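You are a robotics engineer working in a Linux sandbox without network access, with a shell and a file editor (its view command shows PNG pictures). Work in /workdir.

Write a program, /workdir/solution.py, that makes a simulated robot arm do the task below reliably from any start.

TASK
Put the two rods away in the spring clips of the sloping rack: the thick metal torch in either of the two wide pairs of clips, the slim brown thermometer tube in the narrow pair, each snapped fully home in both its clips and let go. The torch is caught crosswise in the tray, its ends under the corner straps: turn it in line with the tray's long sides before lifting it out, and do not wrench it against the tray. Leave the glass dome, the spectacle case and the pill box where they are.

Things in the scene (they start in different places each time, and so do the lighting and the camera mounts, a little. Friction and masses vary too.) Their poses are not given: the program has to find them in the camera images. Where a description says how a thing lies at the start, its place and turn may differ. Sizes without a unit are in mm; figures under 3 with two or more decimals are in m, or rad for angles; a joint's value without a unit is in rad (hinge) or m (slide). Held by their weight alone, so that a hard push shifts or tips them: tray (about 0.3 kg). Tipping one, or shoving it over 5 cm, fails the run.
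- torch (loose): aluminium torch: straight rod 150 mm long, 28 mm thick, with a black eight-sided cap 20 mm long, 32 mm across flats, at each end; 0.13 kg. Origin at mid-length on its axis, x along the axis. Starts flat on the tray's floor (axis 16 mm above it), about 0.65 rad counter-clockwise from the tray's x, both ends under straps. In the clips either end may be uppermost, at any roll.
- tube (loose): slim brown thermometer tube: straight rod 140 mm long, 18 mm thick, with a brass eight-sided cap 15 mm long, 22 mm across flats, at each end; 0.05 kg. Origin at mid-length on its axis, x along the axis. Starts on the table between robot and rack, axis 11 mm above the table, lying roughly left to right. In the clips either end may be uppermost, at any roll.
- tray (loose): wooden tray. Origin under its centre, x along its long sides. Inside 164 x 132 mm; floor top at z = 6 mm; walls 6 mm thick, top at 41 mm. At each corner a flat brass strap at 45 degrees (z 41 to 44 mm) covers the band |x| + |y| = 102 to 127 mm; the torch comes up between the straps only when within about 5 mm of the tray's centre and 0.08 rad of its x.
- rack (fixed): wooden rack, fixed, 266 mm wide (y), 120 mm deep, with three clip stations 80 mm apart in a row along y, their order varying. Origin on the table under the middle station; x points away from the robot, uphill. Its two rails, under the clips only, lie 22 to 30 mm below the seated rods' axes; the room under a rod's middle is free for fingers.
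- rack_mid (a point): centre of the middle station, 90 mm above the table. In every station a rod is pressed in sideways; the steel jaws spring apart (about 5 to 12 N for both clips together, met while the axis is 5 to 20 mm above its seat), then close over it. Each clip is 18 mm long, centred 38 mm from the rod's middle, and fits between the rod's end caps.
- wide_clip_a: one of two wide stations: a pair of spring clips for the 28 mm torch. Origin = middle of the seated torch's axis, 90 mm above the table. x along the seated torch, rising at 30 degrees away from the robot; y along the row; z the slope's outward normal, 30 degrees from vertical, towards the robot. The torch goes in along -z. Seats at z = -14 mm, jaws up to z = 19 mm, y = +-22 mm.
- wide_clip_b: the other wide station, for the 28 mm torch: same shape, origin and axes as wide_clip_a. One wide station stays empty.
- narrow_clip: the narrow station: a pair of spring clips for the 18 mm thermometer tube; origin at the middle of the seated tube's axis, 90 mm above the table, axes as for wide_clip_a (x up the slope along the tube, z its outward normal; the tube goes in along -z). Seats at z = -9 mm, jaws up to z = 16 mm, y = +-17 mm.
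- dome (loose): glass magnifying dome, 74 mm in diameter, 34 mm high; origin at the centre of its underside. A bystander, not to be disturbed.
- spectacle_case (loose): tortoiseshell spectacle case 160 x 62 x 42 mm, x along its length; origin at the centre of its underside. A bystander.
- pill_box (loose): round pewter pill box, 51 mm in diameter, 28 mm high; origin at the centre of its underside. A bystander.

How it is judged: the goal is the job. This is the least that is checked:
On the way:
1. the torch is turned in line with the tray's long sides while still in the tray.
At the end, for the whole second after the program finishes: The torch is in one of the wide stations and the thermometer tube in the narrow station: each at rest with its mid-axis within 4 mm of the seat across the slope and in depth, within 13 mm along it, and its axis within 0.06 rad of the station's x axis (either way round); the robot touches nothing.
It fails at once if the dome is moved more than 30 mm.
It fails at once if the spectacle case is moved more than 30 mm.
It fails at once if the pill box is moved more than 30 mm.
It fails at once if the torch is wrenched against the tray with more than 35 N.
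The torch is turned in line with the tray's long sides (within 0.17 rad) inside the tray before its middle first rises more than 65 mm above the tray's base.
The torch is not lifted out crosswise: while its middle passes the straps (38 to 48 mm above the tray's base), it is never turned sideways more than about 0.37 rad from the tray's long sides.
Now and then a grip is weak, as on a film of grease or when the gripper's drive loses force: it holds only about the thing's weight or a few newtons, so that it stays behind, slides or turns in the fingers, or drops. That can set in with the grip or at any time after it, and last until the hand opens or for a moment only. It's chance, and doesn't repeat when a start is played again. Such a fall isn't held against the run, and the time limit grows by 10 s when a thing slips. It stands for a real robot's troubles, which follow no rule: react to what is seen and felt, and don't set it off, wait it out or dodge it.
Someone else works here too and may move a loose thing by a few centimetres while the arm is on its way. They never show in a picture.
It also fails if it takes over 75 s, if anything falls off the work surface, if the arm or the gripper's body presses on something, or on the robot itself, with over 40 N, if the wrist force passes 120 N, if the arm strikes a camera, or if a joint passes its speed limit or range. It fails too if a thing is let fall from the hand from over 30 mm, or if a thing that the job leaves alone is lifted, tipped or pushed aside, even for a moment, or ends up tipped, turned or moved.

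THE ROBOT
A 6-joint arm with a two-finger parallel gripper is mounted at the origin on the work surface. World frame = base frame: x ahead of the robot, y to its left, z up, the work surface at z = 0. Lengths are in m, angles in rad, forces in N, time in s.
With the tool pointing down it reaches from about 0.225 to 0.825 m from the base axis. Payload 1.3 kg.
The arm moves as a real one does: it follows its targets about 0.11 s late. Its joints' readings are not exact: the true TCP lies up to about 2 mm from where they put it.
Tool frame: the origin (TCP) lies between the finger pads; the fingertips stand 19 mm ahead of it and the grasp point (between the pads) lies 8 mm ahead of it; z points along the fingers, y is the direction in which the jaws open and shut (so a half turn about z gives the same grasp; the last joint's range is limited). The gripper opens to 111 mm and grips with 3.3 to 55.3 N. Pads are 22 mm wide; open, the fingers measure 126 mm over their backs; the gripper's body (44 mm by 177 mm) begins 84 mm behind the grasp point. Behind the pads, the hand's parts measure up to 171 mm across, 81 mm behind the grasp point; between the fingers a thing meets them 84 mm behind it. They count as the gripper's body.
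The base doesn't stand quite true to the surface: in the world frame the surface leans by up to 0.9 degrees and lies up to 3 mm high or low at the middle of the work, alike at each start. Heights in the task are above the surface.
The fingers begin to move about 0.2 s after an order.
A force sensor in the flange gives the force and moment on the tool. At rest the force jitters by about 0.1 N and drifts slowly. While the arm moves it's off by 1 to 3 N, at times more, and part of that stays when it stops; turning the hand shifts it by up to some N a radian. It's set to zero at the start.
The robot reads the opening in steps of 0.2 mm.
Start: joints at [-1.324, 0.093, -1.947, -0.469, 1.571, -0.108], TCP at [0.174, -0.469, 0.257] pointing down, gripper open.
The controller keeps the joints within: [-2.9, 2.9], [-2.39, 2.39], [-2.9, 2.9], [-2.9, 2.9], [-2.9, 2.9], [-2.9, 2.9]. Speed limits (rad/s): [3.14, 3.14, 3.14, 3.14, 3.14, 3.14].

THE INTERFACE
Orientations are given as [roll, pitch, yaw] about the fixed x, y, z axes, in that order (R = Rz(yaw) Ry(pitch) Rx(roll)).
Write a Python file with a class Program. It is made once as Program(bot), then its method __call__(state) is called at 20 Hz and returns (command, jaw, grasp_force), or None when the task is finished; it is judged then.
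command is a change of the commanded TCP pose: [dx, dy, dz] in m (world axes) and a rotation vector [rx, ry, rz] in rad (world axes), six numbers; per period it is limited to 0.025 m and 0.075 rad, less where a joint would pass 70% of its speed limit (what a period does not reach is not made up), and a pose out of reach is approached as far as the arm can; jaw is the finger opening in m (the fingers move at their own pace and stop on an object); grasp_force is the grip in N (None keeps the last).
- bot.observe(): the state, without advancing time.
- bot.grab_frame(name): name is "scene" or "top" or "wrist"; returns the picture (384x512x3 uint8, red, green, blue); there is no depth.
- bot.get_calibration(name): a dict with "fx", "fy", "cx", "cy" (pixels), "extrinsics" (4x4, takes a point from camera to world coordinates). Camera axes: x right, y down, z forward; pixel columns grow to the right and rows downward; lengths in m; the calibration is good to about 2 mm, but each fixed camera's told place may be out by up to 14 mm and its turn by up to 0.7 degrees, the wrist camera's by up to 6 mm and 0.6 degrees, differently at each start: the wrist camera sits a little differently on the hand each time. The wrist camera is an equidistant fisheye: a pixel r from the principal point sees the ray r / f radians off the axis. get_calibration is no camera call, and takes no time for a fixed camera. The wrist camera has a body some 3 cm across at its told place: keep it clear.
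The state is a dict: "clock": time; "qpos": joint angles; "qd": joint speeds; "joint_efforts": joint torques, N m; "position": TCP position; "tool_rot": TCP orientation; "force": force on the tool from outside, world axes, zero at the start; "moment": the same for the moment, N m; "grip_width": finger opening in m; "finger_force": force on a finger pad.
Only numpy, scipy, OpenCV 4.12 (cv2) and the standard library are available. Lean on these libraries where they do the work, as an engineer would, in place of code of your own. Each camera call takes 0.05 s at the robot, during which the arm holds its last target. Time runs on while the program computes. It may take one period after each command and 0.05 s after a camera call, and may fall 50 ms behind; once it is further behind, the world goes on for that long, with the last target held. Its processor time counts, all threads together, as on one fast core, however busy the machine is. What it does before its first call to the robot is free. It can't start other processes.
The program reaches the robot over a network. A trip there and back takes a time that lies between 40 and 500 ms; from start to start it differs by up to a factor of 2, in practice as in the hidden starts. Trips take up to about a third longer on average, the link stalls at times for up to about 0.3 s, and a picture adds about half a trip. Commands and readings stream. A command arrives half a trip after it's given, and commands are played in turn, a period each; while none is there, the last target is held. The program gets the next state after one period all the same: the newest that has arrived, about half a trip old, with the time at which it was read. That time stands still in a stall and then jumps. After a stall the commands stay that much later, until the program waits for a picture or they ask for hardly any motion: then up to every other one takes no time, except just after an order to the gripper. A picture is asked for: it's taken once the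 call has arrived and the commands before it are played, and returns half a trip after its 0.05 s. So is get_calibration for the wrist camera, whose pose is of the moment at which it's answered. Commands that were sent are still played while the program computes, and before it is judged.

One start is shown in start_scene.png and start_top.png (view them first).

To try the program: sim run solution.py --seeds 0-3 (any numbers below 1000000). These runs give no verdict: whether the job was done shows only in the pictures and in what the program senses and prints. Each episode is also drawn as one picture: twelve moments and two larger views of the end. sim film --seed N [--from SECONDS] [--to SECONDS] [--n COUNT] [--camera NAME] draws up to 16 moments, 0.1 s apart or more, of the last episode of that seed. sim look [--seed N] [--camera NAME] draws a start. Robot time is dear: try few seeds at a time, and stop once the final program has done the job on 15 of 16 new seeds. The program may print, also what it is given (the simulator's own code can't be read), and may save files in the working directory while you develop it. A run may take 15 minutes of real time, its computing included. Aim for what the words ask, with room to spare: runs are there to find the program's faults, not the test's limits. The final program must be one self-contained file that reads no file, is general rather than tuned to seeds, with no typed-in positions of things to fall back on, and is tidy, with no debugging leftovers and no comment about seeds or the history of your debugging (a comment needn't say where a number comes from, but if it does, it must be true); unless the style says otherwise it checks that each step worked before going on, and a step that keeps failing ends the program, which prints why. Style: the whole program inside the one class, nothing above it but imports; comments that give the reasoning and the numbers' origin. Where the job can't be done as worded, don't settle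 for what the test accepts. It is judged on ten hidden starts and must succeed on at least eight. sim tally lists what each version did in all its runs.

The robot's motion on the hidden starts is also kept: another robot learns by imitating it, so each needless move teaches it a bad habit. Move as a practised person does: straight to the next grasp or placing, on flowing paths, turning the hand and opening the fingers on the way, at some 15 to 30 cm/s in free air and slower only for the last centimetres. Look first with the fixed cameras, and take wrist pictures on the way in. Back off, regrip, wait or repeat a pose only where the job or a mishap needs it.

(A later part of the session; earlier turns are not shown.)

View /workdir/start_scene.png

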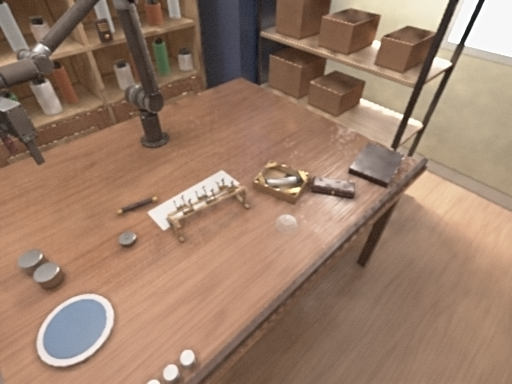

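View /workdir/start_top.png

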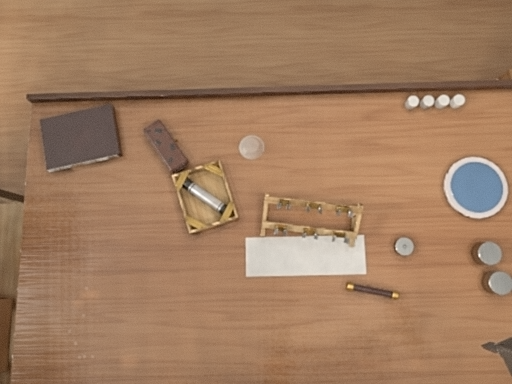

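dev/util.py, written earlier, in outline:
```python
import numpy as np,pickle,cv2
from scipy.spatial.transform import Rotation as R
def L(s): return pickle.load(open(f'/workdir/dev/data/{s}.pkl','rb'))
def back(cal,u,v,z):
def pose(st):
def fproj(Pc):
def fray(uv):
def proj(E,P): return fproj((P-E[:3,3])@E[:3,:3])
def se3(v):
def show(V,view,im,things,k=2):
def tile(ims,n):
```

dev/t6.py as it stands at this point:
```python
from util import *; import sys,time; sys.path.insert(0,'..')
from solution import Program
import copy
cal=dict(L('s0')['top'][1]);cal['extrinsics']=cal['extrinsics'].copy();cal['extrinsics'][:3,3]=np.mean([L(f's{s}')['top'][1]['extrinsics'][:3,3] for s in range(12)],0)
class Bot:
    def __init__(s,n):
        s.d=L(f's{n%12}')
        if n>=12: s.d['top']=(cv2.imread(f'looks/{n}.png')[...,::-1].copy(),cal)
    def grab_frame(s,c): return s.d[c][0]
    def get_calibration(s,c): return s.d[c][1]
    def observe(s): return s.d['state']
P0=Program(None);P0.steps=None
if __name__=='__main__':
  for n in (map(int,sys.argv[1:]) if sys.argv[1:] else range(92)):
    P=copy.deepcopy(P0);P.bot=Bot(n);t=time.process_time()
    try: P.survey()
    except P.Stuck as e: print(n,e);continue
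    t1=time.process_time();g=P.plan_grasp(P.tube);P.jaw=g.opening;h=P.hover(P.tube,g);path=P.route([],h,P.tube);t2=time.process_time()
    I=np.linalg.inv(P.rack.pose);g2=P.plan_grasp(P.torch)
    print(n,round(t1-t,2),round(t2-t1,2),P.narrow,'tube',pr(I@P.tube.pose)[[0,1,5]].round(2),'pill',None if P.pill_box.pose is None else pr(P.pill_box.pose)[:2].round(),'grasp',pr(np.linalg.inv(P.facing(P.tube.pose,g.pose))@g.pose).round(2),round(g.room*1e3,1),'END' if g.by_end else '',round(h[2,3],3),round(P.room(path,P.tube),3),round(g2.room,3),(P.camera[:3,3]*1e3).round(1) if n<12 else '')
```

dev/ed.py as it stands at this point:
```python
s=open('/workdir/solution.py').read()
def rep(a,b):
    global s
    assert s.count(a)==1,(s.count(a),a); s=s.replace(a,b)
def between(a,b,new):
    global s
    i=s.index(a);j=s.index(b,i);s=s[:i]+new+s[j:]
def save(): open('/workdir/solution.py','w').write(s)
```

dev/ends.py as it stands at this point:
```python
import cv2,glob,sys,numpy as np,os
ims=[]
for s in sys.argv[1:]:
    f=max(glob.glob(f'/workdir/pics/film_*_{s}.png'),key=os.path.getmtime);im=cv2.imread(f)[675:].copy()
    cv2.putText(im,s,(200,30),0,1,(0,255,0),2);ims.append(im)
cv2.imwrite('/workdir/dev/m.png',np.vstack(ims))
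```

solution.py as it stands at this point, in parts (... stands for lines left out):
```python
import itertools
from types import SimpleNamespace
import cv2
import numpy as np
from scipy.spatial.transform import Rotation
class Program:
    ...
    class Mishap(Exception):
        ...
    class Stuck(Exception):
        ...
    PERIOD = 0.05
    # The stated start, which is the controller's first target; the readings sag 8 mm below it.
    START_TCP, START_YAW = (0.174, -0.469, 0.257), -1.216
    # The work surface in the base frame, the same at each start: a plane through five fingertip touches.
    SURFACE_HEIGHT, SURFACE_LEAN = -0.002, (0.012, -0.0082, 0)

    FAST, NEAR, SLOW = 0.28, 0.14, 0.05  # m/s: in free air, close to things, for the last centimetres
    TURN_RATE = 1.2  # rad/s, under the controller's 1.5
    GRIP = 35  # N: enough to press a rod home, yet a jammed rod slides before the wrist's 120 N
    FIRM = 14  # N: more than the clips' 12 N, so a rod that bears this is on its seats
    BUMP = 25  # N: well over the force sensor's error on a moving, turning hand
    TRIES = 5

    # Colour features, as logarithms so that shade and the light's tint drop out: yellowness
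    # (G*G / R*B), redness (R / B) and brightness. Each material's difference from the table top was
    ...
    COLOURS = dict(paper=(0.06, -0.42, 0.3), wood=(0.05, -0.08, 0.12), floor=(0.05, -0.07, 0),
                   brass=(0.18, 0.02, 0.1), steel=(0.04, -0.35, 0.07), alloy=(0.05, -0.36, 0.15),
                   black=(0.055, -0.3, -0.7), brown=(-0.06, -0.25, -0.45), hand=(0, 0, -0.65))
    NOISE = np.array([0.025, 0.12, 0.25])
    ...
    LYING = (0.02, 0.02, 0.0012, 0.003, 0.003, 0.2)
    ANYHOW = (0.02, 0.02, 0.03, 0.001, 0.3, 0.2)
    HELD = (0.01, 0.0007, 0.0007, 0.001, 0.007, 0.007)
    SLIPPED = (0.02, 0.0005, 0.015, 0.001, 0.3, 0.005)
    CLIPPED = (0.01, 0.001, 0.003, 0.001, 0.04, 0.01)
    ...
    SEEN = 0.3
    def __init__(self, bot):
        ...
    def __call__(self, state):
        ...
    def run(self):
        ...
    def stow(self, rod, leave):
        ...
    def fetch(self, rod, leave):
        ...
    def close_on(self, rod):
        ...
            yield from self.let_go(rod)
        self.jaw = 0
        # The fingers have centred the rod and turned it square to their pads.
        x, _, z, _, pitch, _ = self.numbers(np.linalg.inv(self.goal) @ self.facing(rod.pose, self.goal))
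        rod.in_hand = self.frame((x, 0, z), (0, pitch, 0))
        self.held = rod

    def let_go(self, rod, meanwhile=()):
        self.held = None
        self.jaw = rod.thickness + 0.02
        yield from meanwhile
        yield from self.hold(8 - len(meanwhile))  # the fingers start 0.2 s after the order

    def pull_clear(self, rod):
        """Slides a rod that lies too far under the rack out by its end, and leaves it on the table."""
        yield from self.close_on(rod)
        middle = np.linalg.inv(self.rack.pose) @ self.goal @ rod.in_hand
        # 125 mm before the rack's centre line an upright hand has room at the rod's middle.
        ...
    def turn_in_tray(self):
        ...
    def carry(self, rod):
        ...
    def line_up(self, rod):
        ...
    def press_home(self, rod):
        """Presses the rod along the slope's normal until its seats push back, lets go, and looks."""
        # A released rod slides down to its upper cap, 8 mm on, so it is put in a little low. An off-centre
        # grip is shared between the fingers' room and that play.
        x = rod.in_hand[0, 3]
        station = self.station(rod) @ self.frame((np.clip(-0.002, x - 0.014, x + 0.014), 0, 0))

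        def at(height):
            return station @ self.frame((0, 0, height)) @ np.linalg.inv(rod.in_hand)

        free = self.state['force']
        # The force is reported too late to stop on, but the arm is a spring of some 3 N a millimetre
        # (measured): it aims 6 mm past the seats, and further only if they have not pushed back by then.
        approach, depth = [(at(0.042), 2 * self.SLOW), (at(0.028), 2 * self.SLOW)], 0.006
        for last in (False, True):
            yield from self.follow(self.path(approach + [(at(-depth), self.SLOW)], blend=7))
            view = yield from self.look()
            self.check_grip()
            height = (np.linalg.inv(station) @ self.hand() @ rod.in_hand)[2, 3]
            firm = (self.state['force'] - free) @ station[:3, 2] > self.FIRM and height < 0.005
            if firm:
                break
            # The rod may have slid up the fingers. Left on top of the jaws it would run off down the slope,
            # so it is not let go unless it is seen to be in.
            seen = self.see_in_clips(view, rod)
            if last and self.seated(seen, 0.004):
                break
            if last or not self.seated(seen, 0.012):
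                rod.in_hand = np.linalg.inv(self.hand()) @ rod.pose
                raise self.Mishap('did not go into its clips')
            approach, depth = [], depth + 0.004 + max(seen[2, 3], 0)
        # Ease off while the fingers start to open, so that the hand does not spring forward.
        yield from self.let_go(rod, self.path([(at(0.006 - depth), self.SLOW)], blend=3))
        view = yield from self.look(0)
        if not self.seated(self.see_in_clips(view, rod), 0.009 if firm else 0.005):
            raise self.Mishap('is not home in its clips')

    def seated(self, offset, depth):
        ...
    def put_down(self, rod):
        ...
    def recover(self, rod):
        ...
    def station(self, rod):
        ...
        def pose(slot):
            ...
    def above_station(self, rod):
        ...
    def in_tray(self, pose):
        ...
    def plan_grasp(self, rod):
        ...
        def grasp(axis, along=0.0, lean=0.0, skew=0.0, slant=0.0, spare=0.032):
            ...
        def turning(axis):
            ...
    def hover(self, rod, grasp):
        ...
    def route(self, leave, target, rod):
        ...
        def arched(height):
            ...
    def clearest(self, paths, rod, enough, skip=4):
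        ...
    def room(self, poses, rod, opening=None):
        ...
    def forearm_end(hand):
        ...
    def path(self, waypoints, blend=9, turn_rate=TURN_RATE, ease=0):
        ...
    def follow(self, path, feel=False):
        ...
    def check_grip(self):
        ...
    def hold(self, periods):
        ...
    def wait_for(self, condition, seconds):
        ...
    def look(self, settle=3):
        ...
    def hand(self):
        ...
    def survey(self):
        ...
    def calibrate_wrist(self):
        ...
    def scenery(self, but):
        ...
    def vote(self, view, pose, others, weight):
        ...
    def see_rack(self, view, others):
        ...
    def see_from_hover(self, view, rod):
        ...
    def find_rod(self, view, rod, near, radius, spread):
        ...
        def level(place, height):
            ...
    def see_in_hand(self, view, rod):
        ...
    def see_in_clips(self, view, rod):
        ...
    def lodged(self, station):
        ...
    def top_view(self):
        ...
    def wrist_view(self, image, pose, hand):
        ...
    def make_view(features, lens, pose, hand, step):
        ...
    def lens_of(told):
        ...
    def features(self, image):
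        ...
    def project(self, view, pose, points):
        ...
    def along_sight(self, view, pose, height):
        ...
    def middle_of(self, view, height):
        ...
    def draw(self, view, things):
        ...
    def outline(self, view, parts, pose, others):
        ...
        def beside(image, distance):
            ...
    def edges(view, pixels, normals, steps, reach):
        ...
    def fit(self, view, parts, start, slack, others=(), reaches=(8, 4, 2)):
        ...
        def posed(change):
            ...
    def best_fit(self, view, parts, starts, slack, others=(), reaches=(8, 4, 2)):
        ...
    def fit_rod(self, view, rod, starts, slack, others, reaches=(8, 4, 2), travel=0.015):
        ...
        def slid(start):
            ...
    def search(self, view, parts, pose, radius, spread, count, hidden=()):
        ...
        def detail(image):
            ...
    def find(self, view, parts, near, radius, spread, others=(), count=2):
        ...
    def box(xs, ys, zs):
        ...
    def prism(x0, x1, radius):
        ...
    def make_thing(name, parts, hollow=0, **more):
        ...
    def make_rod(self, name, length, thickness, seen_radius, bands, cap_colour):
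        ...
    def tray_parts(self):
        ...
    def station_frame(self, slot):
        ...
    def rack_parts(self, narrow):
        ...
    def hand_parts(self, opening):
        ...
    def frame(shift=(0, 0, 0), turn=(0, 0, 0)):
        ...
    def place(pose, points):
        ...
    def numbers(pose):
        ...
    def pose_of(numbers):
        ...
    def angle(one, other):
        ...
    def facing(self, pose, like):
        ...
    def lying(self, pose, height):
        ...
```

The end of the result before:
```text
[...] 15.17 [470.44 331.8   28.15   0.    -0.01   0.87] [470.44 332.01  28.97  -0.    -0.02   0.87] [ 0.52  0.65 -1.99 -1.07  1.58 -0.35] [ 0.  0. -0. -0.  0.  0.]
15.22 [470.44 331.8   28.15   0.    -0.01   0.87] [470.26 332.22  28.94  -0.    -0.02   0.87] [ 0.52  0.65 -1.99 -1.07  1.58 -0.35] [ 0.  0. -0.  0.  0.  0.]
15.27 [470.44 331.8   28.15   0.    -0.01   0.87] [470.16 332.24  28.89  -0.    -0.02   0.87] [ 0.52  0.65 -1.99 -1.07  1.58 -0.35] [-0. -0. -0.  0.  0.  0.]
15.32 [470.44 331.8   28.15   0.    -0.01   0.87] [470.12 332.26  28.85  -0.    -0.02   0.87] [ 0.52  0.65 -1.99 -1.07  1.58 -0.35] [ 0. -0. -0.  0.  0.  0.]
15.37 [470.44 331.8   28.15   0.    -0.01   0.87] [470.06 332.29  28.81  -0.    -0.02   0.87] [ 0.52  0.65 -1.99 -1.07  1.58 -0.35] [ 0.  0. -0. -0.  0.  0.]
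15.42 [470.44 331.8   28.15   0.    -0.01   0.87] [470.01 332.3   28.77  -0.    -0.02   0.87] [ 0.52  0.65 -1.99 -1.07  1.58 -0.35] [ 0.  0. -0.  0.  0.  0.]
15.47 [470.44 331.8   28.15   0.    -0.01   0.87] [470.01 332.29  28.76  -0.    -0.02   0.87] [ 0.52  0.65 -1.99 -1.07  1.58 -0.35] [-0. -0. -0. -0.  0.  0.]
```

```bash
cd /workdir/dev && cat > js2.py <<'EOF'
from util import *
from t6 import P0
import sys
d=L('run_'+sys.argv[1]);lg=d['log']
Q=np.array([s['qd'] for s,_,_ in lg]);T=np.array([s['clock'] for s,_,_ in lg])
print(abs(Q).max(0),T[abs(Q).argmax(0)])
J=abs(Q[1:-1]-(Q[2:]+Q[:-2])/2).max(1)
for i in np.argsort(-J)[:8]: print(T[i+1].round(2),Q[i+1].round(2),lg[i+1][0]['force'].round(1),lg[i+1][0]['grip_width'])
for a,b in eval(sys.argv[2]):
  for st,g,j in lg:
    if a<st['clock']<b: print(round(st['clock'],2),pr(g)[:3].round(1),pr(pose(st)@P0.tool_to_hand).round(3),st['qd'].round(2),st['force'].round(1),round(st['grip_width'],4),j)
EOF
python3 js2.py 55_16 "[(5.0,5.9),(8.6,10.4)]" | cut -c1-220
```

```text
[0.6478 0.4401 0.5181 0.6872 0.6095 1.5183] [12.1083 10.9583 18.75    6.925   9.9833  6.625 ]
9.98 [ 0.08  0.04 -0.05  0.06 -0.61 -0.02] [1.6 2.3 2. ] 0.020806
10.03 [ 0.03  0.01  0.04 -0.05  0.24 -0.02] [-0.7  3.9 -0.6] 0.027068000000000002
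1.27 [ 0.14 -0.13 -0.26 -0.17 -0.34  0.32] [-1.1 -1.4  0.9] 0.101202
1.32 [ 0.34 -0.15 -0.36 -0.18  0.42  0.42] [-1.7 -0.8 -0.4] 0.09393
6.52 [-0.06 -0.    0.07 -0.44  0.13 -0.89] [-0.1  1.1 -1. ] 0.01717
6.48 [ 0.03  0.   -0.03 -0.25 -0.51 -1.01] [-1.4  0.8 -0.3] 0.01717
6.82 [-0.03  0.1  -0.1  -0.68  0.36 -1.21] [-1.2  0.9 -0.2] 0.01717
6.62 [-0.02 -0.   -0.03 -0.49  0.06 -1.52] [-0.2 -0.7 -1.1] 0.01717
5.03 [ 447.8 -177.9   14.7] [ 448.046 -178.569   15.809    0.081    0.01    -1.396] [-0.    0.01 -0.01 -0.01  0.    0.  ] [-0.4 -0.6  0.1] 0.036 0
5.08 [ 447.8 -177.9   14.7] [ 447.939 -178.51    15.681    0.081    0.01    -1.397] [-0.    0.   -0.   -0.01 -0.    0.  ] [ 0.  -0.6  0.4] 0.036 0
5.12 [ 447.8 -177.9   14.7] [ 447.837 -178.469   15.625    0.081    0.01    -1.397] [ 0.  0. -0. -0.  0.  0.] [-0.1 -0.9  0.2] 0.036 0
5.17 [ 447.8 -177.9   14.7] [ 447.751 -178.386   15.561    0.081    0.01    -1.397] [ 0.    0.   -0.01 -0.    0.    0.  ] [ 0.2 -0.5  0. ] 0.036 0
5.22 [ 447.8 -177.9   14.7] [ 447.638 -178.351   15.491    0.081    0.01    -1.397] [ 0.  0. -0. -0. -0.  0.] [ 0.1 -0.5 -0.1] 0.036 0
5.28 [ 447.8 -177.9   14.7] [ 447.591 -178.347   15.476    0.081    0.01    -1.397] [ 0.   -0.   -0.   -0.    0.01  0.  ] [ 0.3 -0.7  0.2] 0.0325 0
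5.33 [ 447.8 -177.9   14.7] [ 447.529 -178.336   15.437    0.081    0.01    -1.397] [-0.  0. -0. -0.  0.  0.] [ 0.1 -0.7  0.3] 0.0263 0
5.38 [ 447.8 -177.9   14.7] [ 447.496 -178.316   15.399    0.08     0.01    -1.397] [ 0.  0. -0. -0.  0. -0.] [ 0.1 -0.5  0.1] 0.0188 0
5.42 [ 447.8 -177.9   14.9] [ 447.481 -178.284   15.396    0.08     0.01    -1.397] [-0.  0. -0. -0.  0. -0.] [-0.  -0.5  0.4] 0.0172 0
5.47 [ 447.8 -177.9   15.5] [ 447.509 -178.302   15.423    0.081    0.01    -1.397] [ 0. -0.  0. -0. -0.  0.] [-0.1 -0.5  0.2] 0.0172 0
5.53 [ 447.8 -177.9   17. ] [ 447.483 -178.285   15.399    0.081    0.01    -1.397] [-0. -0. -0. -0.  0. -0.] [ 0.2 -0.6  0.4] 0.0172 0
5.58 [ 447.8 -177.9   19.8] [ 447.505 -178.281   15.41     0.081    0.01    -1.397] [0. 0. 0. 0. 0. 0.] [ 0.2 -0.7  0.4] 0.0172 0
5.62 [ 447.8 -177.9   24. ] [ 447.477 -178.287   15.392    0.081    0.01    -1.397] [-0. -0.  0. -0.  0. -0.] [ 0.2 -0.7  0.4] 0.0172 0
5.67 [ 447.8 -177.9   29.5] [ 447.496 -178.308   15.404    0.081    0.01    -1.397] [ 0.  0. -0. -0.  0. -0.] [ 0.2 -0.6  0.3] 0.0172 0
5.72 [ 447.8 -177.9   35.9] [ 447.48  -178.278   15.401    0.08     0.01    -1.397] [-0.   -0.01  0.02  0.06 -0.   -0.  ] [ 0.1 -0.4  1.3] 0.0172 0
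5.78 [ 447.8 -177.9   42.7] [ 446.434 -177.888   15.446    0.076    0.013   -1.397] [-0.   -0.11 -0.03  0.24 -0.02 -0.01] [-0.  -0.4 -0.1] 0.0172 0
5.83 [ 447.8 -177.9   49.7] [ 445.279 -176.996   16.909    0.072    0.017   -1.397] [ 0.01 -0.22  0.01  0.25  0.01 -0.01] [-0.1 -0.6 -1.9] 0.0172 0
5.88 [ 447.8 -178.    56.7] [ 445.352 -176.736   21.429    0.073    0.016   -1.396] [ 0.01 -0.34  0.    0.32 -0.   -0.  ] [-0.1  0.1 -0.8] 0.0172 0
8.63 [ 514.6 -234.6  103.2] [ 506.376 -234.953  115.704    0.019   -0.529   -0.174] [ 0.05  0.24  0.1  -0.15 -0.02  0.04] [-0.7  1.9 -0.2] 0.0172 0
8.68 [ 515.8 -234.8  101.1] [ 508.269 -234.924  112.647    0.018   -0.529   -0.174] [ 0.04  0.21  0.09 -0.13 -0.02  0.03] [-0.9  2.3 -0.5] 0.0172 0
8.73 [ 517.1 -235.    98.9] [ 509.955 -234.899  110.046    0.018   -0.529   -0.173] [ 0.04  0.18  0.08 -0.12 -0.02  0.03] [-1.   2.1  0.4] 0.0172 0
8.78 [ 518.4 -235.1   96.8] [ 511.498 -234.892  107.75     0.018   -0.529   -0.172] [ 0.04  0.16  0.07 -0.1  -0.01  0.03] [-0.8  2.3  0.4] 0.0172 0
8.83 [ 519.6 -235.3   94.6] [ 512.941 -234.865  105.597    0.018   -0.529   -0.172] [ 0.03  0.16  0.07 -0.1  -0.01  0.02] [-1.   2.4 -0.1] 0.0172 0
8.88 [ 520.9 -235.5   92.4] [ 514.314 -234.874  103.491    0.018   -0.529   -0.172] [ 0.03  0.15  0.07 -0.09 -0.01  0.02] [-1.3  2.   0.3] 0.0172 0
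8.93 [ 522.1 -235.6   90.3] [ 515.654 -234.915  101.393    0.018   -0.529   -0.171] [ 0.03  0.16  0.07 -0.09 -0.01  0.02] [-1.3  1.8  0.2] 0.0172 0
8.98 [ 523.3 -235.8   88.3] [ 516.97  -235.14    99.71     0.017   -0.531   -0.171] [ 0.01  0.12  0.05 -0.17  0.01  0.01] [-4.1  3.   4.1] 0.0172 0
9.03 [ 524.3 -235.9   86.5] [ 518.701 -235.525   98.96     0.016   -0.535   -0.17 ] [ 0.02  0.15  0.1  -0.1   0.02  0.02] [-3.6  3.1  5.2] 0.0172 0
9.08 [ 525.  -236.    85.2] [ 520.198 -235.645   96.802    0.016   -0.535   -0.17 ] [ 0.03  0.16  0.08 -0.05 -0.02  0.02] [-2.2  3.   4.6] 0.0172 0
9.13 [ 525.5 -236.1   84.5] [ 521.277 -235.66    93.741    0.017   -0.532   -0.17 ] [ 0.04  0.17  0.08 -0.02 -0.04  0.02] [-1.   2.7  1.4] 0.0172 0
9.18 [ 525.7 -236.1   84.2] [ 521.881 -235.565   90.005    0.018   -0.527   -0.171] [ 0.02  0.17  0.06 -0.02 -0.03  0.02] [ 0.3  1.7 -2. ] 0.0172 0
9.23 [ 525.7 -236.1   84.1] [ 522.44  -235.761   87.668    0.017   -0.526   -0.173] [-0.01  0.09  0.   -0.28  0.06  0.01] [-3.   1.8  2.3] 0.0172 0
9.28 [ 525.7 -236.1   84.1] [ 523.976 -236.153   88.495    0.017   -0.534   -0.171] [ 0.01  0.07  0.04 -0.15  0.03  0.01] [-7.3  4.7  8.3] 0.0172 0
9.33 [ 525.7 -236.1   84.1] [ 524.75  -236.355   88.857    0.016   -0.538   -0.17 ] [ 0.    0.04  0.02 -0.09  0.02 -0.02] [-11.3   6.1  12.2] 0.0172 0
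9.38 [ 525.7 -236.1   84.1] [ 525.295 -236.547   89.156    0.017   -0.541   -0.17 ] [-0.03  0.02  0.02 -0.04  0.08  0.  ] [-12.6   6.3  13.2] 0.0172 0
9.43 [ 525.4 -236.1   84.6] [ 525.562 -236.698   89.356    0.022   -0.543   -0.172] [-0.06  0.02  0.01 -0.    0.15 -0.  ] [-12.4   6.4  13.1] 0.0172 0.038
9.68 [ 524.5 -236.    86.2] [ 525.677 -236.843   89.431    0.026   -0.545   -0.174] [ 0.01  0.   -0.   -0.   -0.01  0.  ] [-12.2   7.   13.1] 0.0172 0.038
9.73 [ 523.4 -235.8   88.1] [ 525.674 -236.854   89.41     0.026   -0.545   -0.174] [-0.   -0.   -0.    0.    0.01 -0.  ] [-12.3   7.   13.2] 0.0172 0.038
9.78 [ 522.8 -235.7   89. ] [ 525.676 -236.868   89.442    0.026   -0.545   -0.174] [ 0.   -0.    0.   -0.   -0.01  0.  ] [-12.4   7.   13.4] 0.0172 0.038
9.83 [ 522.7 -235.7   89.3] [ 525.678 -236.853   89.429    0.027   -0.545   -0.174] [-0. -0. -0. -0.  0. -0.] [-12.4   6.9  13.3] 0.0172 0.038
9.88 [ 522.7 -235.7   89.3] [ 525.667 -236.862   89.427    0.026   -0.545   -0.174] [-0. -0. -0.  0. -0. -0.] [-12.2   6.7  13.3] 0.0172 0.038
9.93 [ 522.7 -235.7   89.3] [ 525.642 -236.845   89.471    0.027   -0.544   -0.174] [ 0.01 -0.03  0.01  0.09 -0.02  0.  ] [-8.5  5.7  9.7] 0.0172 0.038
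9.98 [ 522.7 -235.7   89.3] [ 525.046 -237.14    87.543    0.023   -0.535   -0.175] [ 0.08  0.04 -0.05  0.06 -0.61 -0.02] [1.6 2.3 2. ] 0.0208 0.038
10.03 [ 522.6 -235.7   89.4] [ 524.106 -235.911   85.703    0.022   -0.528   -0.173] [ 0.03  0.01  0.04 -0.05  0.24 -0.02] [-0.7  3.9 -0.6] 0.0271 0.06
10.36 [ 522.3 -235.7   89.9] [ 523.182 -235.397   88.875    0.017   -0.529   -0.17 ] [ 0.02 -0.02 -0.01  0.01  0.   -0.  ] [-0.9  2.   0.6] 0.038 0.06
```

```bash
cd /workdir/dev && python3 - <<'EOF'
from util import *
from t6 import P0
d=L('run_55_16');lg=d['log']
for st,g,j in lg:
    if 5.9<st['clock']<7.95: print(round(st['clock'],3),pr(g).round(3),pr(pose(st)@P0.tool_to_hand).round(3),st['qpos'][3:].round(3),st['qd'][3:].round(2))
EOF
```

```text
5.925 [ 447.973 -178.117   63.38     0.08     0.008   -1.391] [ 445.077 -176.507   26.952    0.073    0.016   -1.396] [-1.339  1.63   0.882] [ 0.4   0.   -0.01]
5.975 [ 448.363 -178.558   69.569    0.079    0.004   -1.381] [ 444.147 -175.864   32.594    0.071    0.018   -1.396] [-1.318  1.63   0.882] [ 0.45  0.01 -0.  ]
6.025 [ 449.112 -179.404   75.014    0.078   -0.004   -1.362] [ 443.394 -175.342   38.772    0.07     0.019   -1.396] [-1.295  1.63   0.882] [ 0.47 -0.   -0.  ]
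6.075 [ 450.279 -180.723   79.59     0.077   -0.018   -1.332] [ 443.314 -175.245   45.532    0.07     0.019   -1.396] [-1.271  1.63   0.882] [ 0.47 -0.   -0.  ]
6.125 [ 451.847 -182.493   83.334    0.075   -0.035   -1.292] [ 443.535 -175.402   52.446    0.07     0.017   -1.394] [-1.248  1.629  0.881] [ 0.45 -0.03 -0.08]
6.175 [ 453.727 -184.617   86.43     0.072   -0.056   -1.245] [ 443.877 -175.728   59.053    0.07     0.014   -1.388] [-1.227  1.627  0.875] [ 0.39 -0.06 -0.17]
6.225 [ 455.794 -186.951   89.139    0.07    -0.08    -1.192] [ 444.432 -176.348   65.114    0.07     0.008   -1.375] [-1.209  1.623  0.863] [ 0.3  -0.11 -0.31]
6.275 [ 457.932 -189.366   91.699    0.067   -0.104   -1.137] [ 445.348 -177.317   70.492    0.07    -0.001   -1.354] [-1.197  1.617  0.843] [ 0.18 -0.16 -0.48]
6.325 [ 460.082 -191.795   94.234    0.064   -0.128   -1.082] [ 446.617 -178.697   75.052    0.069   -0.015   -1.323] [-1.191  1.608  0.815] [ 0.04 -0.19 -0.65]
6.375 [ 462.232 -194.223   96.769    0.061   -0.152   -1.028] [ 448.035 -180.309   78.66     0.067   -0.031   -1.284] [-1.191  1.597  0.779] [-0.01 -0.22 -0.81]
6.425 [ 464.382 -196.652   99.305    0.059   -0.176   -0.973] [ 449.179 -181.965   81.097    0.063   -0.048   -1.239] [-1.196  1.586  0.735] [-0.2  -0.23 -0.93]
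6.475 [ 466.532 -199.08   101.84     0.056   -0.2     -0.918] [ 450.09  -184.739   83.267    0.057   -0.07    -1.196] [-1.208  1.57   0.695] [-0.25 -0.51 -1.01]
6.525 [ 468.682 -201.509  104.375    0.053   -0.225   -0.863] [ 452.201 -187.886   86.002    0.059   -0.089   -1.14 ] [-1.226  1.565  0.636] [-0.44  0.13 -0.89]
6.575 [ 470.832 -203.937  106.911    0.05    -0.249   -0.808] [ 455.406 -193.58    91.606    0.057   -0.123   -1.073] [-1.252  1.553  0.565] [-0.48 -0.22 -1.17]
6.625 [ 472.982 -206.366  109.446    0.048   -0.273   -0.753] [ 459.149 -196.224   95.714    0.066   -0.145   -1.038] [-1.276  1.554  0.527] [-0.49  0.06 -1.52]
6.675 [ 475.132 -208.794  111.981    0.045   -0.297   -0.699] [ 462.897 -198.237  100.353    0.066   -0.173   -0.972] [-1.305  1.552  0.461] [-0.62 -0.05 -1.18]
6.725 [ 477.282 -211.223  114.516    0.042   -0.322   -0.644] [ 466.583 -199.064  103.944    0.066   -0.2     -0.913] [-1.336  1.553  0.403] [-0.61  0.07 -1.17]
6.775 [ 479.433 -213.651  117.052    0.039   -0.346   -0.589] [ 469.609 -199.047  106.408    0.065   -0.223   -0.853] [-1.367  1.555  0.344] [-0.64 -0.09 -1.18]
6.825 [ 481.575 -216.071  119.578    0.036   -0.37    -0.534] [ 472.695 -199.109  109.077    0.06    -0.249   -0.791] [-1.4    1.557  0.284] [-0.68  0.36 -1.21]
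6.875 [ 483.677 -218.445  122.056    0.034   -0.394   -0.481] [ 475.147 -201.171  111.753    0.058   -0.273   -0.736] [-1.435  1.564  0.225] [-0.68  0.   -1.17]
6.925 [ 485.679 -220.707  124.418    0.031   -0.416   -0.43 ] [ 476.632 -204.935  114.306    0.05    -0.299   -0.682] [-1.469  1.57   0.166] [-0.69  0.11 -1.2 ]
6.975 [ 487.521 -222.787  126.589    0.029   -0.437   -0.383] [ 478.459 -207.9    116.847    0.042   -0.324   -0.627] [-1.503  1.578  0.105] [-0.68  0.26 -1.21]
7.025 [ 489.161 -224.639  128.523    0.027   -0.455   -0.341] [ 480.758 -210.038  119.348    0.041   -0.348   -0.572] [-1.537  1.595  0.045] [-0.66  0.38 -1.2 ]
7.075 [ 490.593 -226.257  130.212    0.025   -0.471   -0.304] [ 482.903 -212.366  121.839    0.038   -0.372   -0.518] [-1.569  1.614 -0.015] [-0.62  0.39 -1.18]
7.125 [ 491.843 -227.669  131.686    0.023   -0.485   -0.273] [ 484.778 -215.079  124.245    0.032   -0.395   -0.466] [-1.598  1.633 -0.073] [-0.56  0.35 -1.13]
7.175 [ 492.937 -228.904  132.976    0.022   -0.498   -0.245] [ 486.527 -217.632  126.478    0.029   -0.416   -0.416] [-1.625  1.655 -0.128] [-0.49  0.46 -1.06]
7.225 [ 493.877 -229.967  134.085    0.021   -0.508   -0.221] [ 488.291 -219.68   128.576    0.026   -0.436   -0.37 ] [-1.647  1.678 -0.178] [-0.41  0.47 -0.96]
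7.275 [ 494.644 -230.833  134.989    0.02    -0.517   -0.201] [ 489.846 -221.633  130.48     0.022   -0.454   -0.329] [-1.665  1.7   -0.224] [-0.33  0.44 -0.85]
7.325 [ 495.209 -231.47   135.655    0.019   -0.523   -0.187] [ 491.182 -223.338  132.128    0.02    -0.47    -0.293] [-1.68   1.721 -0.264] [-0.26  0.41 -0.75]
7.375 [ 495.566 -231.874  136.076    0.018   -0.527   -0.178] [ 492.217 -224.665  133.43     0.018   -0.484   -0.261] [-1.692  1.741 -0.299] [-0.21  0.38 -0.66]
7.425 [ 495.749 -232.08   136.291    0.018   -0.529   -0.173] [ 492.958 -225.763  134.41     0.016   -0.495   -0.233] [-1.701  1.759 -0.33 ] [-0.16  0.33 -0.56]
7.475 [ 495.816 -232.156  136.37     0.018   -0.53    -0.171] [ 493.538 -226.657  135.211    0.015   -0.505   -0.209] [-1.707  1.774 -0.356] [-0.12  0.28 -0.47]
7.525 [ 495.829 -232.171  136.386    0.018   -0.53    -0.171] [ 493.953 -227.317  135.781    0.014   -0.512   -0.191] [-1.712  1.787 -0.376] [-0.08  0.22 -0.36]
7.575 [ 495.829 -232.171  136.386    0.018   -0.53    -0.171] [ 494.199 -227.783  136.149    0.014   -0.518   -0.177] [-1.716  1.797 -0.391] [-0.07  0.17 -0.22]
7.625 [ 495.829 -232.171  136.386    0.018   -0.53    -0.171] [ 494.459 -228.106  136.422    0.015   -0.522   -0.17 ] [-1.719  1.804 -0.4  ] [-0.04  0.11 -0.13]
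7.675 [ 495.829 -232.171  136.386    0.018   -0.53    -0.171] [ 494.46  -228.514  136.347    0.015   -0.524   -0.166] [-1.72   1.808 -0.405] [-0.02  0.06 -0.06]
7.725 [ 495.915 -232.181  136.225    0.018   -0.53    -0.171] [ 494.382 -228.863  136.151    0.016   -0.525   -0.165] [-1.721  1.811 -0.407] [-0.02  0.04 -0.03]
```

```bash
cd /workdir/dev && cat > e6.py <<'EOF'
from ed import *
rep("""    TURN_RATE = 1.2  # rad/s, under the controller's 1.5
""","""    TURN_RATE = 1.0  # rad/s: a third of the joints' limit, as the wrist's speed ripples in a fast turn
""")
rep("""    def let_go(self, rod, meanwhile=()):
        self.held = None
        self.jaw = rod.thickness + 0.02
        yield from meanwhile
        yield from self.hold(8 - len(meanwhile))  # the fingers start 0.2 s after the order
""","""    def let_go(self, rod):
        self.held = None
        self.jaw = rod.thickness + 0.02
        yield from self.hold(7)  # the fingers start 0.2 s after the order
""")
rep("""        # Ease off while the fingers start to open, so that the hand does not spring forward.
        yield from self.let_go(rod, self.path([(at(0.006 - depth), self.SLOW)], blend=3))
""","""        # Ease off before the fingers open, so that the hand does not spring forward.
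        yield from self.path([(at(0.006 - depth), self.SLOW)], blend=1)
        yield from self.let_go(rod)
""")
save()
EOF
python3 e6.py; python3 - <<'EOF'
import sys; sys.path.insert(0,'/workdir')
import numpy as np
from solution import Program
p=Program(None)
for b in (1,3):
    print([round(1e3*(x[2,3]-p.goal[2,3]),2) for x in p.path([(p.frame((0,0,.006))@p.goal,p.SLOW)],blend=b)])
EOF
cd ..; grep -n "let_go" solution.py
```

```text
[np.float64(2.5), np.float64(5.0), np.float64(6.0)]
[np.float64(0.62), np.float64(2.5), np.float64(4.62), np.float64(5.75), np.float64(6.0)]
159:            yield from self.let_go(rod)
166:    def let_go(self, rod):
184:        yield from self.let_go(rod)
195:                yield from self.let_go(torch)
284:        yield from self.let_go(rod)
316:        yield from self.let_go(rod)
```

```bash
cd /workdir && sed -i 's/yield from self.hold(7)  # the fingers start 0.2 s after the order/yield from self.hold(8)  # the fingers start 0.2 s after the order, and take about as long again/' solution.py && sim run solution.py --seeds 104-107 && python3 dev/ends.py 104 105 106 107
```

View /workdir/dev/m.png

```text
seed 104: ran (23.8 s, 0.97 s of it while the program computed)
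  peaks (forces smoothed over 0.04 s; joint_speed as a share of its limit): {'wrist_N': 24.08, 'joint_speed': 0.39}
  printed:
    Both rods are seated in their clips.
seed 105: ran (25.12 s, 1.04 s of it while the program computed)
  peaks (forces smoothed over 0.04 s; joint_speed as a share of its limit): {'wrist_N': 25.5, 'joint_speed': 0.3}; upsets: ['tube was moved 29 mm at 2.3 s']
  printed:
    Both rods are seated in their clips.
seed 106: ran (25.51 s, 1.01 s of it while the program computed)
  peaks (forces smoothed over 0.04 s; joint_speed as a share of its limit): {'wrist_N': 21.94, 'joint_speed': 0.29}
  printed:
    Both rods are seated in their clips.
seed 107: ran (29.12 s, 0.94 s of it while the program computed)
  peaks (forces smoothed over 0.04 s; joint_speed as a share of its limit): {'wrist_N': 71.76, 'joint_speed': 0.43}
  printed:
    The torch is not held firmly and squarely: gripping it afresh.
    The torch is not held firmly and squarely: gripping it afresh.
    Both rods are seated in their clips.
seed 104 drawn, picture: /workdir/pics/film_45_104.png
seed 105 drawn, picture: /workdir/pics/film_45_105.png
seed 106 drawn, picture: /workdir/pics/film_45_106.png
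seed 107 drawn, picture: /workdir/pics/film_45_107.png
4 run
```

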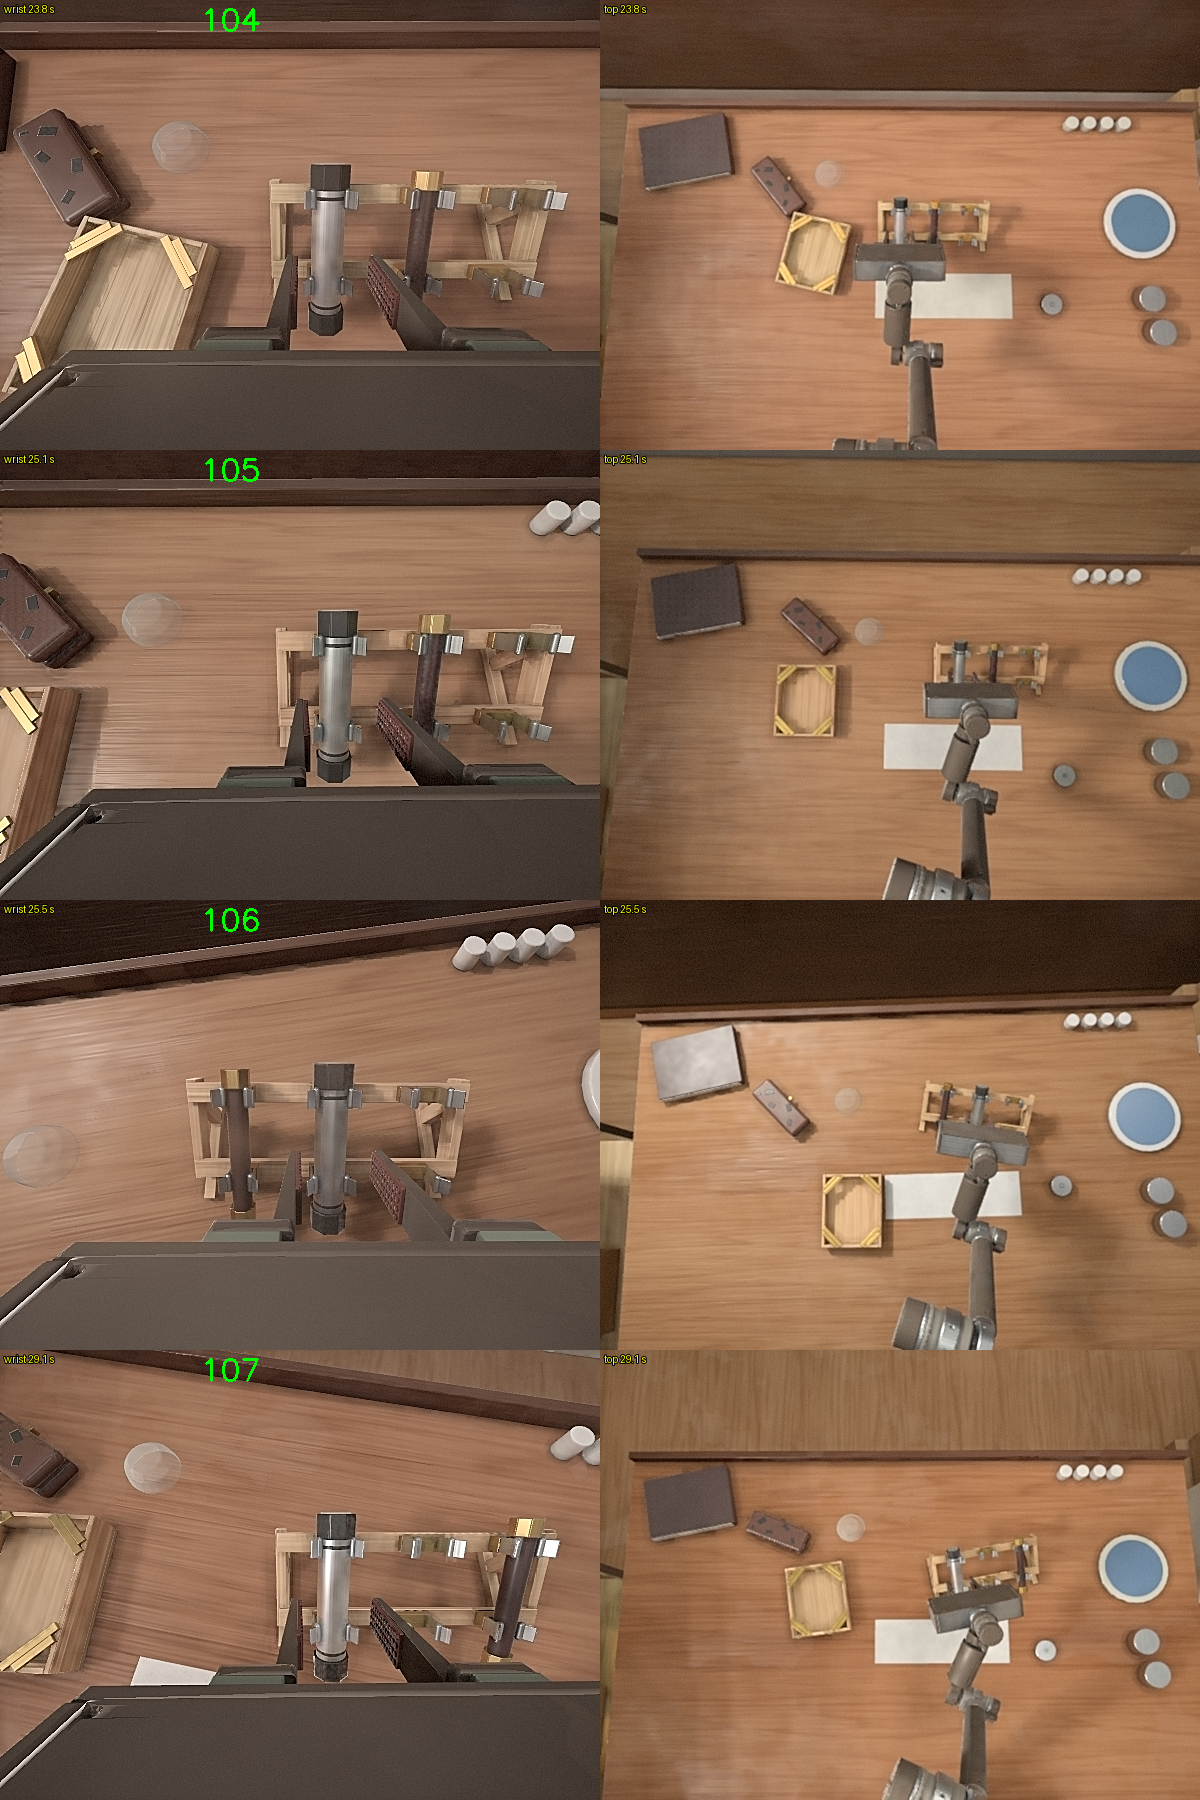

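```bash
cd /workdir && sim film --seed 107 --from 13 --to 23 --n 16 --camera wrist; sim tally | tail -2
```

```text
picture: /workdir/pics/part_3_107.png
version 21, dev/dbg.py: 2 runs, on seeds 100,103; peak wrist force 21 N, highest fall 1 mm, largest shift of a thing to be left alone 0 mm
version 22, solution.py as it stands: 4 runs, on seeds 104-107; peak wrist force 72 N, highest fall 1 mm, largest shift of a thing to be left alone 0 mm
```

View /workdir/pics/part_3_107.png

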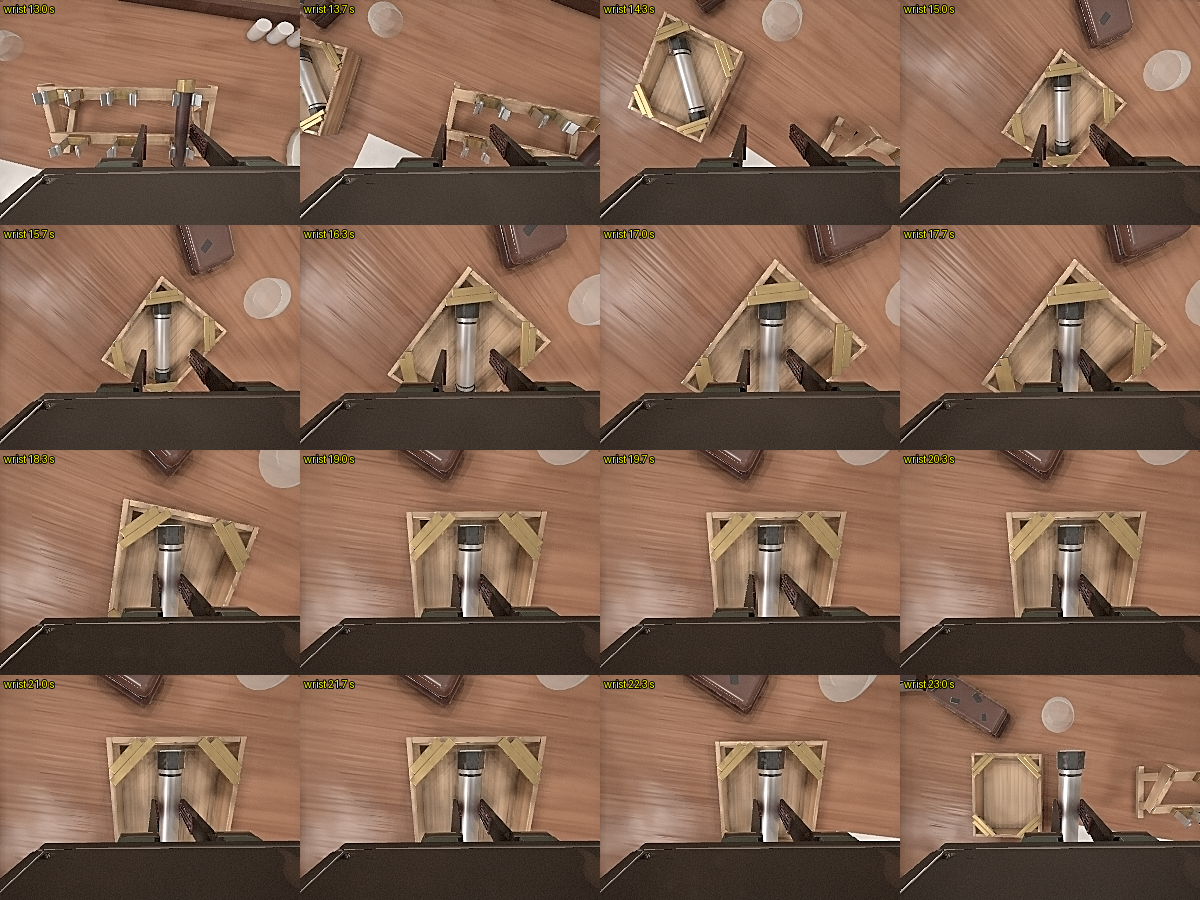

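```bash
cd /workdir && sim film --seed 107 --from 3.5 --to 12.5 --n 16 --camera wrist; sim film --seed 107 --from 23.5 --to 29 --n 16 --camera wrist
```

View /workdir/pics/part_4_107.png

View /workdir/pics/part_5_107.png

```text
picture: /workdir/pics/part_4_107.png
picture: /workdir/pics/part_5_107.png
```

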